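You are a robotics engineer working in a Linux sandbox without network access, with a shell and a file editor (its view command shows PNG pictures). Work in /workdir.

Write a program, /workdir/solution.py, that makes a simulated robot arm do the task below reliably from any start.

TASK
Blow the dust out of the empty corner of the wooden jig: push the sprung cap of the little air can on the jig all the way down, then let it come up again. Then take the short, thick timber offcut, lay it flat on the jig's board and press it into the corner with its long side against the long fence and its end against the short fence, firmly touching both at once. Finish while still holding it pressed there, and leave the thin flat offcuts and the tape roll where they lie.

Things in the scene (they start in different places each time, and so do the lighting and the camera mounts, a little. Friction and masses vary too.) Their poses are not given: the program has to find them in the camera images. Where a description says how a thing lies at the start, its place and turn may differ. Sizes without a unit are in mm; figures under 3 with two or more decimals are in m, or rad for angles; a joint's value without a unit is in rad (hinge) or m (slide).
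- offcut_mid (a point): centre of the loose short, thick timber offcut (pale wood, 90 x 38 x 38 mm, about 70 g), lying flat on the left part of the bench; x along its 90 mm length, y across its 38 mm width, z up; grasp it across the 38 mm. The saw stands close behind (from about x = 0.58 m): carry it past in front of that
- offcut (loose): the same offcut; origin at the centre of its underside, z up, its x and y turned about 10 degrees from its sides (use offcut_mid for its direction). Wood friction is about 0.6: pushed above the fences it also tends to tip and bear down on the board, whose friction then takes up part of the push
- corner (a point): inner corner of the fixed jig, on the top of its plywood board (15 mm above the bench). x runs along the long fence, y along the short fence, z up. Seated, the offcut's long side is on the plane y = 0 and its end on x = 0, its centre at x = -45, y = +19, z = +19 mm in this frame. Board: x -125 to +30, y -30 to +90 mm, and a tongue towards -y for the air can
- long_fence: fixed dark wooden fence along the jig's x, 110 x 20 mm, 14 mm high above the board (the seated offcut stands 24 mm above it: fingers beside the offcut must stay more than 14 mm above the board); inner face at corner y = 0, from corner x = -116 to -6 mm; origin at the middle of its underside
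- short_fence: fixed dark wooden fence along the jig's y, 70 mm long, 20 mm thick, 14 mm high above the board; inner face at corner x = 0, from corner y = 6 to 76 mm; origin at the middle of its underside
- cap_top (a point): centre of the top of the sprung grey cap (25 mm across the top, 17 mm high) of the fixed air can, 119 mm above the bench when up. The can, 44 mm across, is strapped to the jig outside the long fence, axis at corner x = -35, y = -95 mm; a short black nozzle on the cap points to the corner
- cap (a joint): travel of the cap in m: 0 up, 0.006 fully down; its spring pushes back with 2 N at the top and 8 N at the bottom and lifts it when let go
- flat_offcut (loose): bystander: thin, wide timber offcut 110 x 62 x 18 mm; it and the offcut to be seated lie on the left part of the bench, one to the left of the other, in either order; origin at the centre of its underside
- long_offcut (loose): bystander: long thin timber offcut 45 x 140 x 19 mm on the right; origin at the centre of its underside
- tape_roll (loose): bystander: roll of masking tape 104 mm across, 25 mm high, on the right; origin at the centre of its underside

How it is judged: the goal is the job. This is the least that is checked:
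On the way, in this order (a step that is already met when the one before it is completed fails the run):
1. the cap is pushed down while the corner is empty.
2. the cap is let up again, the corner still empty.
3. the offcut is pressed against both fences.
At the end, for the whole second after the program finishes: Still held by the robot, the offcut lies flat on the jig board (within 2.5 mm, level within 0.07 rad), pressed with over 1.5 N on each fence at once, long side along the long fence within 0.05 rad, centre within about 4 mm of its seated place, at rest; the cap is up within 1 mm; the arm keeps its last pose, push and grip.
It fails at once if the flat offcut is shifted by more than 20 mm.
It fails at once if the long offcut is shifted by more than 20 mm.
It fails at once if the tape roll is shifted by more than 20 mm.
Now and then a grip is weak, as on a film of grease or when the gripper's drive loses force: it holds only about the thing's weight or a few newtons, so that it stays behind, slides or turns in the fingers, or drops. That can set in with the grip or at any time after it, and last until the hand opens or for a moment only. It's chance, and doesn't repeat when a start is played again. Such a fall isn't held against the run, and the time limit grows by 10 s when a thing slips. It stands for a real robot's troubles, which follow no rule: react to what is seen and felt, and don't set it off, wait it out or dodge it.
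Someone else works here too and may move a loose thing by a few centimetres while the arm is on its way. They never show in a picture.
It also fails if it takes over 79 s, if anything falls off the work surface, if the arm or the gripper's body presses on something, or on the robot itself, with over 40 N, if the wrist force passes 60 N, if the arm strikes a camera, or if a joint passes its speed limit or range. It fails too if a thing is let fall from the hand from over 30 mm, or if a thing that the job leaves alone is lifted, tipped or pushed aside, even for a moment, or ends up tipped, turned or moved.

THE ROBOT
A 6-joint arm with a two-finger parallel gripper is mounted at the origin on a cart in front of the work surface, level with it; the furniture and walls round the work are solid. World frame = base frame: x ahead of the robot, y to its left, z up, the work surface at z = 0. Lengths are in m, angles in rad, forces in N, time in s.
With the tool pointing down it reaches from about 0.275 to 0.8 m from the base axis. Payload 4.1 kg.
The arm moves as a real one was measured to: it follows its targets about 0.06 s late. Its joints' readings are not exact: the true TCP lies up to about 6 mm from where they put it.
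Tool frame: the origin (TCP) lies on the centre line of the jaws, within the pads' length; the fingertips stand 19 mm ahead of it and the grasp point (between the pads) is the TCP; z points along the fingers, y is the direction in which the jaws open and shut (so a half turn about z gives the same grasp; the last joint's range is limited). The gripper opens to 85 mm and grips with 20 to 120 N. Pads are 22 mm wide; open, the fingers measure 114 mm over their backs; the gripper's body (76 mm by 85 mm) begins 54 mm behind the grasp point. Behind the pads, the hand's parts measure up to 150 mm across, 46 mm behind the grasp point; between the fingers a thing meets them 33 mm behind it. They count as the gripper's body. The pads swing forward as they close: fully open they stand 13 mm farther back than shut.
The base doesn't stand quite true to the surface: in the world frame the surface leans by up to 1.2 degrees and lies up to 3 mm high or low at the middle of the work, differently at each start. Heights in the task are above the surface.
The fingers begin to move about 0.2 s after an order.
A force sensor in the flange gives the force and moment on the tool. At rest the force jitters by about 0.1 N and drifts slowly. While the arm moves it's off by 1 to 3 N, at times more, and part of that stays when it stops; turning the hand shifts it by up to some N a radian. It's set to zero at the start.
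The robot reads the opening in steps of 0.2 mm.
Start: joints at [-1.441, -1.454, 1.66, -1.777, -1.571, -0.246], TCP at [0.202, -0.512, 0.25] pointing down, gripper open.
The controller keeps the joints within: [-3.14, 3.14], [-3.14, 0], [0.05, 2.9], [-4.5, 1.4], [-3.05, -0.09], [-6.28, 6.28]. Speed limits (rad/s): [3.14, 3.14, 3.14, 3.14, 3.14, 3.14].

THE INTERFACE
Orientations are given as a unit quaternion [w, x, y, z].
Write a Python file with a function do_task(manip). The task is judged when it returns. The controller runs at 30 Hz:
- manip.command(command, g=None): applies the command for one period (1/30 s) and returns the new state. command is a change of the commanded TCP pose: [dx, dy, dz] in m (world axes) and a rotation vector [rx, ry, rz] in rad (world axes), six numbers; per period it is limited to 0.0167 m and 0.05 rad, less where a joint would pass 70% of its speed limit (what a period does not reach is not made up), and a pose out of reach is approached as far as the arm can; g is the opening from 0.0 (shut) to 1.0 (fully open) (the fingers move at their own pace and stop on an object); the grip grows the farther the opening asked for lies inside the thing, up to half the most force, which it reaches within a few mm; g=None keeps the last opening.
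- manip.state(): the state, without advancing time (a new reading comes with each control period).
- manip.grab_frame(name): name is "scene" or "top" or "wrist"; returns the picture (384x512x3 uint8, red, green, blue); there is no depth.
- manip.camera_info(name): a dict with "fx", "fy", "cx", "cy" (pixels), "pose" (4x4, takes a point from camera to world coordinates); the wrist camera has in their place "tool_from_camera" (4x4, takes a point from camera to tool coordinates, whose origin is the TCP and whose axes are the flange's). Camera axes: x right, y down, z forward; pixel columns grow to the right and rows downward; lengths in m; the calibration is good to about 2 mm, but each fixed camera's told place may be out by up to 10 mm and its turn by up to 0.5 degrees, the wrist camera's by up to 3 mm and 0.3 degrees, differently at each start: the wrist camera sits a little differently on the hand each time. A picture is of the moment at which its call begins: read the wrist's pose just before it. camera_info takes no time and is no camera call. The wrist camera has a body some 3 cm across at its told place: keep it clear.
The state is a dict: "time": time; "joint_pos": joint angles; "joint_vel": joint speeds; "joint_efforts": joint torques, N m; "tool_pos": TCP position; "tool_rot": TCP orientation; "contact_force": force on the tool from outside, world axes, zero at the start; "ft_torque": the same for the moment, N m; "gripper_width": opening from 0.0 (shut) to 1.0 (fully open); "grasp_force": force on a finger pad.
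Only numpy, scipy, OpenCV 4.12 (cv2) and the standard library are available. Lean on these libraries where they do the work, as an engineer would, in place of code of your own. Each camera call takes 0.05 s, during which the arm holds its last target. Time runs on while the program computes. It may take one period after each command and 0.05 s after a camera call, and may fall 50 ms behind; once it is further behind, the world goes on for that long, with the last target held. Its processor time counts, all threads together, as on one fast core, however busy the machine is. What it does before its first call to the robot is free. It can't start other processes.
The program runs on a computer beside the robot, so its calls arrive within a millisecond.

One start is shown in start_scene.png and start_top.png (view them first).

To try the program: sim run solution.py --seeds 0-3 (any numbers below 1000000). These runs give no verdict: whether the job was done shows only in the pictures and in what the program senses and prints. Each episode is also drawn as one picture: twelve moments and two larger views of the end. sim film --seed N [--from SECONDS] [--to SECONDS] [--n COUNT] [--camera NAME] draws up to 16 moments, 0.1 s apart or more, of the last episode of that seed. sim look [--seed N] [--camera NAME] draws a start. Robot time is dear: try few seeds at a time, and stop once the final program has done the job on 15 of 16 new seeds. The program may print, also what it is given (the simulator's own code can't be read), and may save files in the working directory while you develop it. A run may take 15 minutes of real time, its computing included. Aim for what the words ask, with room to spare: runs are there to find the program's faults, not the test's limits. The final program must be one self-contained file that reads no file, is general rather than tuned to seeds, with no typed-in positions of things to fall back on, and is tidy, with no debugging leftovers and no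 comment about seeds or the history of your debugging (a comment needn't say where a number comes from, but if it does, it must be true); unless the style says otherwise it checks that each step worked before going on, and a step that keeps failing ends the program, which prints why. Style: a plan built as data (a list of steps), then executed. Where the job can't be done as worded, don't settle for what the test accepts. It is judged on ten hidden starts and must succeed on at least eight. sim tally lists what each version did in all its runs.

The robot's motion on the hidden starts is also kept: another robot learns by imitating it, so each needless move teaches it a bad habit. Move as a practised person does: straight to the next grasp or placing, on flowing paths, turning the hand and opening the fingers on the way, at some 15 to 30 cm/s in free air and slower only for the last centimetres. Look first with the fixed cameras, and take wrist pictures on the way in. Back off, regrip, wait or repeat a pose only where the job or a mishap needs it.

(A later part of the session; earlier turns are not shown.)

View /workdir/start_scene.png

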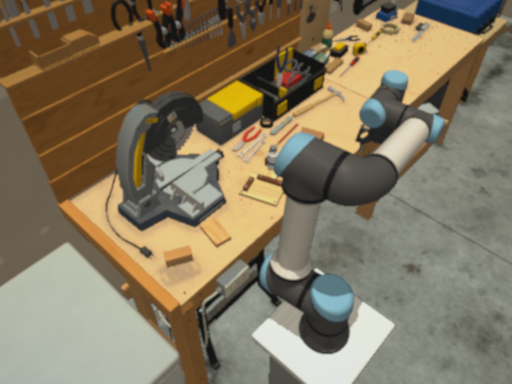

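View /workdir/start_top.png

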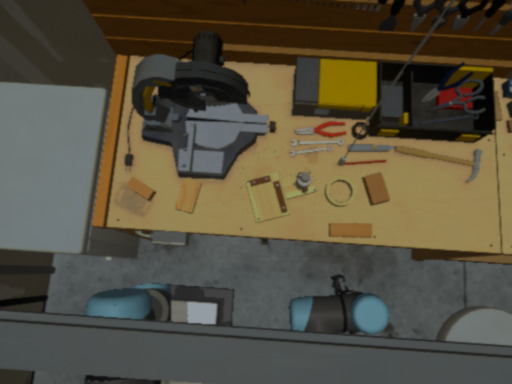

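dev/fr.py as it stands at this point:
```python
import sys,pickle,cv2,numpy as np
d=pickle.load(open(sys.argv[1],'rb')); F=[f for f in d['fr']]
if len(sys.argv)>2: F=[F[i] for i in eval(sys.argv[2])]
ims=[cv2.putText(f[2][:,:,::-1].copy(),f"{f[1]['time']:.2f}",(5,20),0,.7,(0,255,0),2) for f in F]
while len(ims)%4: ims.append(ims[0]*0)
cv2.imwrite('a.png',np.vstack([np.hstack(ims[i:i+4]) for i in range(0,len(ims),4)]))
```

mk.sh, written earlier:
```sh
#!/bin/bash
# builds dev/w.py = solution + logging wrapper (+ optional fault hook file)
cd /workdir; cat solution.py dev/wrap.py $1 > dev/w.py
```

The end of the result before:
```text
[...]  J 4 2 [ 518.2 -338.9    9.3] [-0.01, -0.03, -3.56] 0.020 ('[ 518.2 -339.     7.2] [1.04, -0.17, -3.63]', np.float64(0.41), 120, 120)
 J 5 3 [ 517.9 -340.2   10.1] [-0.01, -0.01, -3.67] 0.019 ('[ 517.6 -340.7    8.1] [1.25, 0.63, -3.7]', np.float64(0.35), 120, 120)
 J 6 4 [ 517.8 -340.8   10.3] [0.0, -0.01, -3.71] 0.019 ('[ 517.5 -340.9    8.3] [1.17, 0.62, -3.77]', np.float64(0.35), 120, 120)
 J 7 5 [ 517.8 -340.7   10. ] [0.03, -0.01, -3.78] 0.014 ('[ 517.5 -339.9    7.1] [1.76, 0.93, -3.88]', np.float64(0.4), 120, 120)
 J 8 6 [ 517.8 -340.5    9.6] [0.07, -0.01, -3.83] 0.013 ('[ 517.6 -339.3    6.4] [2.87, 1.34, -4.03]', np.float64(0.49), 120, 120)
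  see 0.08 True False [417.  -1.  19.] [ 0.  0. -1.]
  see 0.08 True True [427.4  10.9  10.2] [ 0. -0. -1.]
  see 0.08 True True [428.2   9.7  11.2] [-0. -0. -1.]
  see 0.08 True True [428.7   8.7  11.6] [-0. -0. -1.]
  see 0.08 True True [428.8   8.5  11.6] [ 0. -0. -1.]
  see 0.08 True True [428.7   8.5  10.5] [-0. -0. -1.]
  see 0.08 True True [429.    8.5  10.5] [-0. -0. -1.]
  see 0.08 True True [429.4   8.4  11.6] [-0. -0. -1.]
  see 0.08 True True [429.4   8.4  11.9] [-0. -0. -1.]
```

```bash
cd /workdir; cat > dev/hook.py <<'E'

CARRY_CLEARANCE=27*MM
_J={}
_init=Job.__init__
def _i(s,m): _init(s,m); _J['j']=s
Job.__init__=_i
def HOOK(w,c,g):
    j=_J['j']
    if 't' not in _J and j.aloft and TRIGGER(j): _J['t']=j.arm.time
    if 't' in _J and 'done' not in _J:
        if g>0.5: _J['done']=1
        else: g=0.6
    return c,g
_cmd=_W.command
def _c(s,c,g=None):
    st=_cmd(s,c,g)
    if 't' in _J and 'done' not in _J and st['gripper_width']>0.45:
        st=dict(st); st['gripper_width']=0.44 if st['time']<_J['t']+0.38 else 0.31
    return st
_W.command=_c
E
(cat dev/hook.py; echo "TRIGGER=lambda j: j.arm.pose.p[1]<j.jig.p[1]+0.16") > dev/hA.py
(cat dev/hook.py; echo "TRIGGER=lambda j: j.arm.pose.p[1]<j.offcut.p[1]-0.07") > dev/hB.py
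dev/mk.sh dev/hA.py; sim run dev/w.py --seeds 0,9 | grep -v " ok "; dev/mk.sh dev/hB.py; sim run dev/w.py --seeds 7,10 | grep -v " ok "
```

```text
seed 0: ran (16.77 s)
  peaks (forces smoothed over 0.04 s; joint_speed as a share of its limit): {'wrist_N': 18.31, 'joint_speed': 0.29}
  printed:
      cap 5.4 -0.8 14.4 [  4.7  -5.3 -13.9] 3
      follow [5.6 4.9 3.1]
      see 5.67 True True [443.8  72.2  23.5] [ 0.001 -0.     0.362]
      see 6.05 True True [445.   71.3  24.1] [ 0.    -0.     0.365]
      see 6.30 True True [445.6  71.1  24.4] [ 0.    -0.     0.364]
      grasped [ 0.5  1.5 20.6] [-3.141  0.    -0.005] 0.03650322014051522
      held 7.83 [-0. -0.  0.] [ 0.    -0.012  0.002]
      held 8.82 [-0.   0.  -0.1] [ 0.    -0.012  0.   ]
    9.2 s: could not carry it to the jig: the offcut is not in the fingers
      see 10.13 True True [ 504.  -271.5   35.5] [ 0.    -0.    -0.099]
      see 10.32 True True [ 504.  -271.4   35.6] [ 0.    -0.    -0.098]
      see 10.63 True True [ 504.3 -271.7   35.8] [ 0.    -0.    -0.098]
      grasped [ 0.5  1.4 20.6] [-3.142e+00  0.000e+00 -2.000e-03] 0.03650322014051522
      held 12.10 [-0.1 -0.   0.2] [ 0.001 -0.005  0.003]
      held 12.18 [-0.1 -0.1 -0.1] [ 0.001 -0.012  0.005]
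      end 14.33 [12.  12.2  5.4] [2.13 2.76 0.91]
      held 14.33 [-0.5  0.1  1.5] [ 0.     0.026 -0.003]
    14.4 s: the offcut is held pressed into the corner
    after 1s: dF [-0.4 -0.4 -0.2]
    /workdir/dev/logs/1560534.pkl
seed 9: ran (23.05 s)
  peaks (forces smoothed over 0.04 s; joint_speed as a share of its limit): {'wrist_N': 45.18, 'joint_speed': 0.63}; upsets: ['offcut was moved 22 mm at 5.7 s']
  printed:
      cap 5.8 1.3 13.8 [  6.1  -3.9 -13.8] 3
      follow [5.7 4.7 3.3]
      see 5.97 True True [459.2  58.4  17.3] [0.001 0.    0.805]
      see 6.35 True True [459.5  57.   16.1] [-0.   -0.    0.81]
      see 6.60 True True [460.3  56.8  17.1] [ 0.   -0.    0.81]
      grasped [-0.2  1.7 19.9] [ 3.142  0.    -0.   ] 0.03650322014051522
      held 8.13 [-0.  0.  0.] [ 0. -0.  0.]
      held 9.02 [0.1 0.1 0.5] [-0.     0.002 -0.003]
    9.2 s: could not carry it to the jig: the offcut is not in the fingers
      see 10.13 True True [ 501.4 -201.5   16.2] [-0.457  0.026  0.348]
      see 10.62 True True [ 500.2 -198.3   17.7] [-0.     0.     0.347]
      see 10.90 True True [ 501.  -198.3   19. ] [ 0.    -0.     0.351]
      grasped [ 0.5  1.1 17.1] [-3.142  0.     0.018] 0.03634098360655738
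      held 12.53 [-0.2 -0.2 -4.4] [-0.     0.008  0.013]
    12.5 s: could not carry it to the jig: the offcut has slipped in the fingers
      letgo [ 0.  -0.7 -5. ]
      grasped [ 0.3  1.2 17.4] [3.142 0.    0.021] 0.03634098360655738
      end 16.92 [12.2 12.7  4.8] [ 1.19  1.5  -5.89]
    16.9 s: could not press it into the corner: the offcut is stopped short of its seat
      letgo [-0.8 -0.2 -4.9]
      grasped [-0.4  1.3 21.7] [3.142 0.    0.018] 0.03634098360655738
    18.7 s: could not press it into the corner: the grip is weak
      letgo [-1.4  0.1 -0.9]
      grasped [-0.3  1.2 21.3] [ 3.142 -0.     0.008] 0.03634098360655738
      end 20.62 [12.3 12.9  4.6] [ 0.82  1.83 -2.75]
      held 20.62 [ 0.  -0.2 -0.6] [-0.     0.008 -0.004]
    20.7 s: the offcut is held pressed into the corner
    after 1s: dF [ 0.2 -0.   0.2]
    /workdir/dev/logs/1562995.pkl
seed 0 drawn, picture: /workdir/pics/film_29_0.png
seed 9 drawn, picture: /workdir/pics/film_29_9.png
2 run
seed 7: ran (16.57 s)
  peaks (forces smoothed over 0.04 s; joint_speed as a share of its limit): {'wrist_N': 20.66, 'joint_speed': 0.28}
  printed:
      cap 6.2 -0.3 15.6 [  4.8  -4.9 -13.9] 3
      follow [5.4 4.5 3.2]
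      see 5.60 True True [488.1 146.8  25.3] [0.001 0.    0.463]
      see 5.98 True True [489.1 146.   26. ] [ 0.    -0.     0.463]
      see 6.23 True True [489.8 146.   26.3] [ 0.    -0.001  0.462]
      grasped [ 0.6 -0.5 19.8] [-3.142  0.    -0.   ] 0.03650322014051522
      held 7.77 [-0.1 -0.  -0.1] [ 0.    -0.014  0.002]
    8.4 s: could not carry it to the jig: the offcut is not in the fingers
      see 9.42 True True [478.5 -51.8  40.7] [ 0.    -0.     0.306]
      see 9.53 True True [478.5 -51.9  40.7] [ 0.    -0.     0.306]
      see 9.88 True True [478.8 -52.   40.8] [ 0.    -0.     0.305]
      grasped [ 0.6 -0.5 19.5] [-3.142  0.    -0.   ] 0.03650322014051522
      held 11.35 [-0.1 -0.1 -0.7] [ 0.    -0.014  0.002]
      held 11.47 [-0.2 -0.2 -0.9] [ 0.    -0.015  0.006]
      held 11.92 [ 0.  -0.  -0.4] [-0.    -0.011  0.   ]
      end 14.13 [12.2 12.5  5. ] [ 2.78  2.49 -1.08]
      held 14.13 [-0.6  0.3  0.4] [-0.     0.031 -0.007]
    14.2 s: the offcut is held pressed into the corner
    after 1s: dF [ 0.1 -0.1 -0.3]
    /workdir/dev/logs/1567509.pkl
seed 10: ran (17.3 s)
  peaks (forces smoothed over 0.04 s; joint_speed as a share of its limit): {'wrist_N': 17.48, 'joint_speed': 0.29}
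  printed:
      cap 6.3 1.5 13.9 [  6.3  -5.3 -13.9] 3
      follow [5.5 4.8 3.6]
      see 5.83 True True [481. 132.  22.] [0.001 0.    0.674]
      see 6.18 True True [481.9 131.   22.5] [ 0.    -0.     0.678]
      see 6.43 True True [482.5 130.9  22.9] [ 0.    -0.     0.677]
      grasped [ 0.3 -1.3 20.8] [-3.141e+00  0.000e+00 -3.000e-03] 0.03650322014051522
      held 7.97 [ 0. -0.  0.] [ 0.    -0.003 -0.   ]
    8.6 s: could not carry it to the jig: the offcut is not in the fingers
      see 9.65 True True [ 511.6 -110.2   42.9] [-0.124 -0.024  0.202]
      see 9.87 True True [ 501.8 -117.6   20.9] [0.    0.    0.194]
      see 10.22 True True [ 501.7 -117.5   21.1] [0.001 0.    0.192]
      grasped [-0.2 -1.3 21.9] [-3.142  0.    -0.006] 0.03650322014051522
      held 11.85 [0.1 0.  0.1] [ 0. -0. -0.]
      held 12.13 [0.1 0.  0.1] [ 0.    -0.002 -0.   ]
      held 12.58 [ 0.1 -0.   0. ] [ 0.    -0.002  0.   ]
      end 14.87 [12.1 12.   5.4] [1.77 3.07 0.56]
      held 14.87 [-0.2  0.2 -0. ] [-0.     0.022  0.001]
    14.9 s: the offcut is held pressed into the corner
    after 1s: dF [ 0.2  0.  -0.2]
    /workdir/dev/logs/1567443.pkl
seed 7 drawn, picture: /workdir/pics/film_31_7.png
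seed 10 drawn, picture: /workdir/pics/film_31_10.png
2 run
```

```bash
cd /workdir/dev; python3 fr.py logs/1567443.pkl "range(9,13)"; mv a.png b.png; python3 fr.py logs/1562995.pkl "range(10,18)"; python3 -c "
import cv2,numpy as np,pickle
cv2.imwrite('a.png',np.vstack([cv2.imread('a.png'),cv2.imread('b.png')]))
d=pickle.load(open('logs/1562995.pkl','rb'))
for s,c,g in d['st']:
    if 8.9<s['time']<13.8 and (np.linalg.norm(s['contact_force'])>8 or s['time']<9.6): print(round(s['time'],2),np.round(s['tool_pos']*1e3),np.round(s['contact_force']),round(s['gripper_width']*85),round(s['grasp_force']))
"
```

View /workdir/dev/a.png

```text
8.92 [ 491. -145.   66.] [-2.  4. -1.] 37 61
8.95 [ 493. -154.   66.] [-3.  4. -2.] 37 61
8.98 [ 494. -162.   66.] [-2.  4. -2.] 37 61
9.02 [ 496. -171.   65.] [-4.  8. -1.] 37 61
9.1 [ 500. -190.   65.] [-4. 10. -0.] 42 0
9.13 [ 502. -198.   65.] [-4.  3. -1.] 47 0
9.17 [ 505. -206.   66.] [-2.  3. -0.] 51 0
9.2 [ 507. -213.   66.] [-2.  2. -0.] 51 0
9.23 [ 509. -220.   66.] [-2.  3. -0.] 51 0
9.27 [ 512. -226.   66.] [-2.  2. -0.] 51 0
9.3 [ 514. -231.   66.] [-1.  2. -1.] 51 0
9.33 [ 515. -235.   66.] [-2.  2. -1.] 51 0
9.37 [ 516. -237.   66.] [-1.  2. -2.] 51 0
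9.4 [ 516. -237.   67.] [-2.  3. -2.] 51 0
9.43 [ 516. -237.   68.] [-2.  3. -2.] 51 0
9.47 [ 516. -237.   71.] [-2.  2. -2.] 51 0
9.5 [ 516. -237.   75.] [-2.  2. -2.] 51 0
9.53 [ 516. -237.   79.] [-2.  3. -1.] 51 0
9.57 [ 516. -237.   84.] [-2.  3. -1.] 55 0
12.43 [ 504. -205.   56.] [-7. 15. -2.] 36 61
12.53 [ 509. -216.   63.] [-3.  8. -1.] 36 62
```

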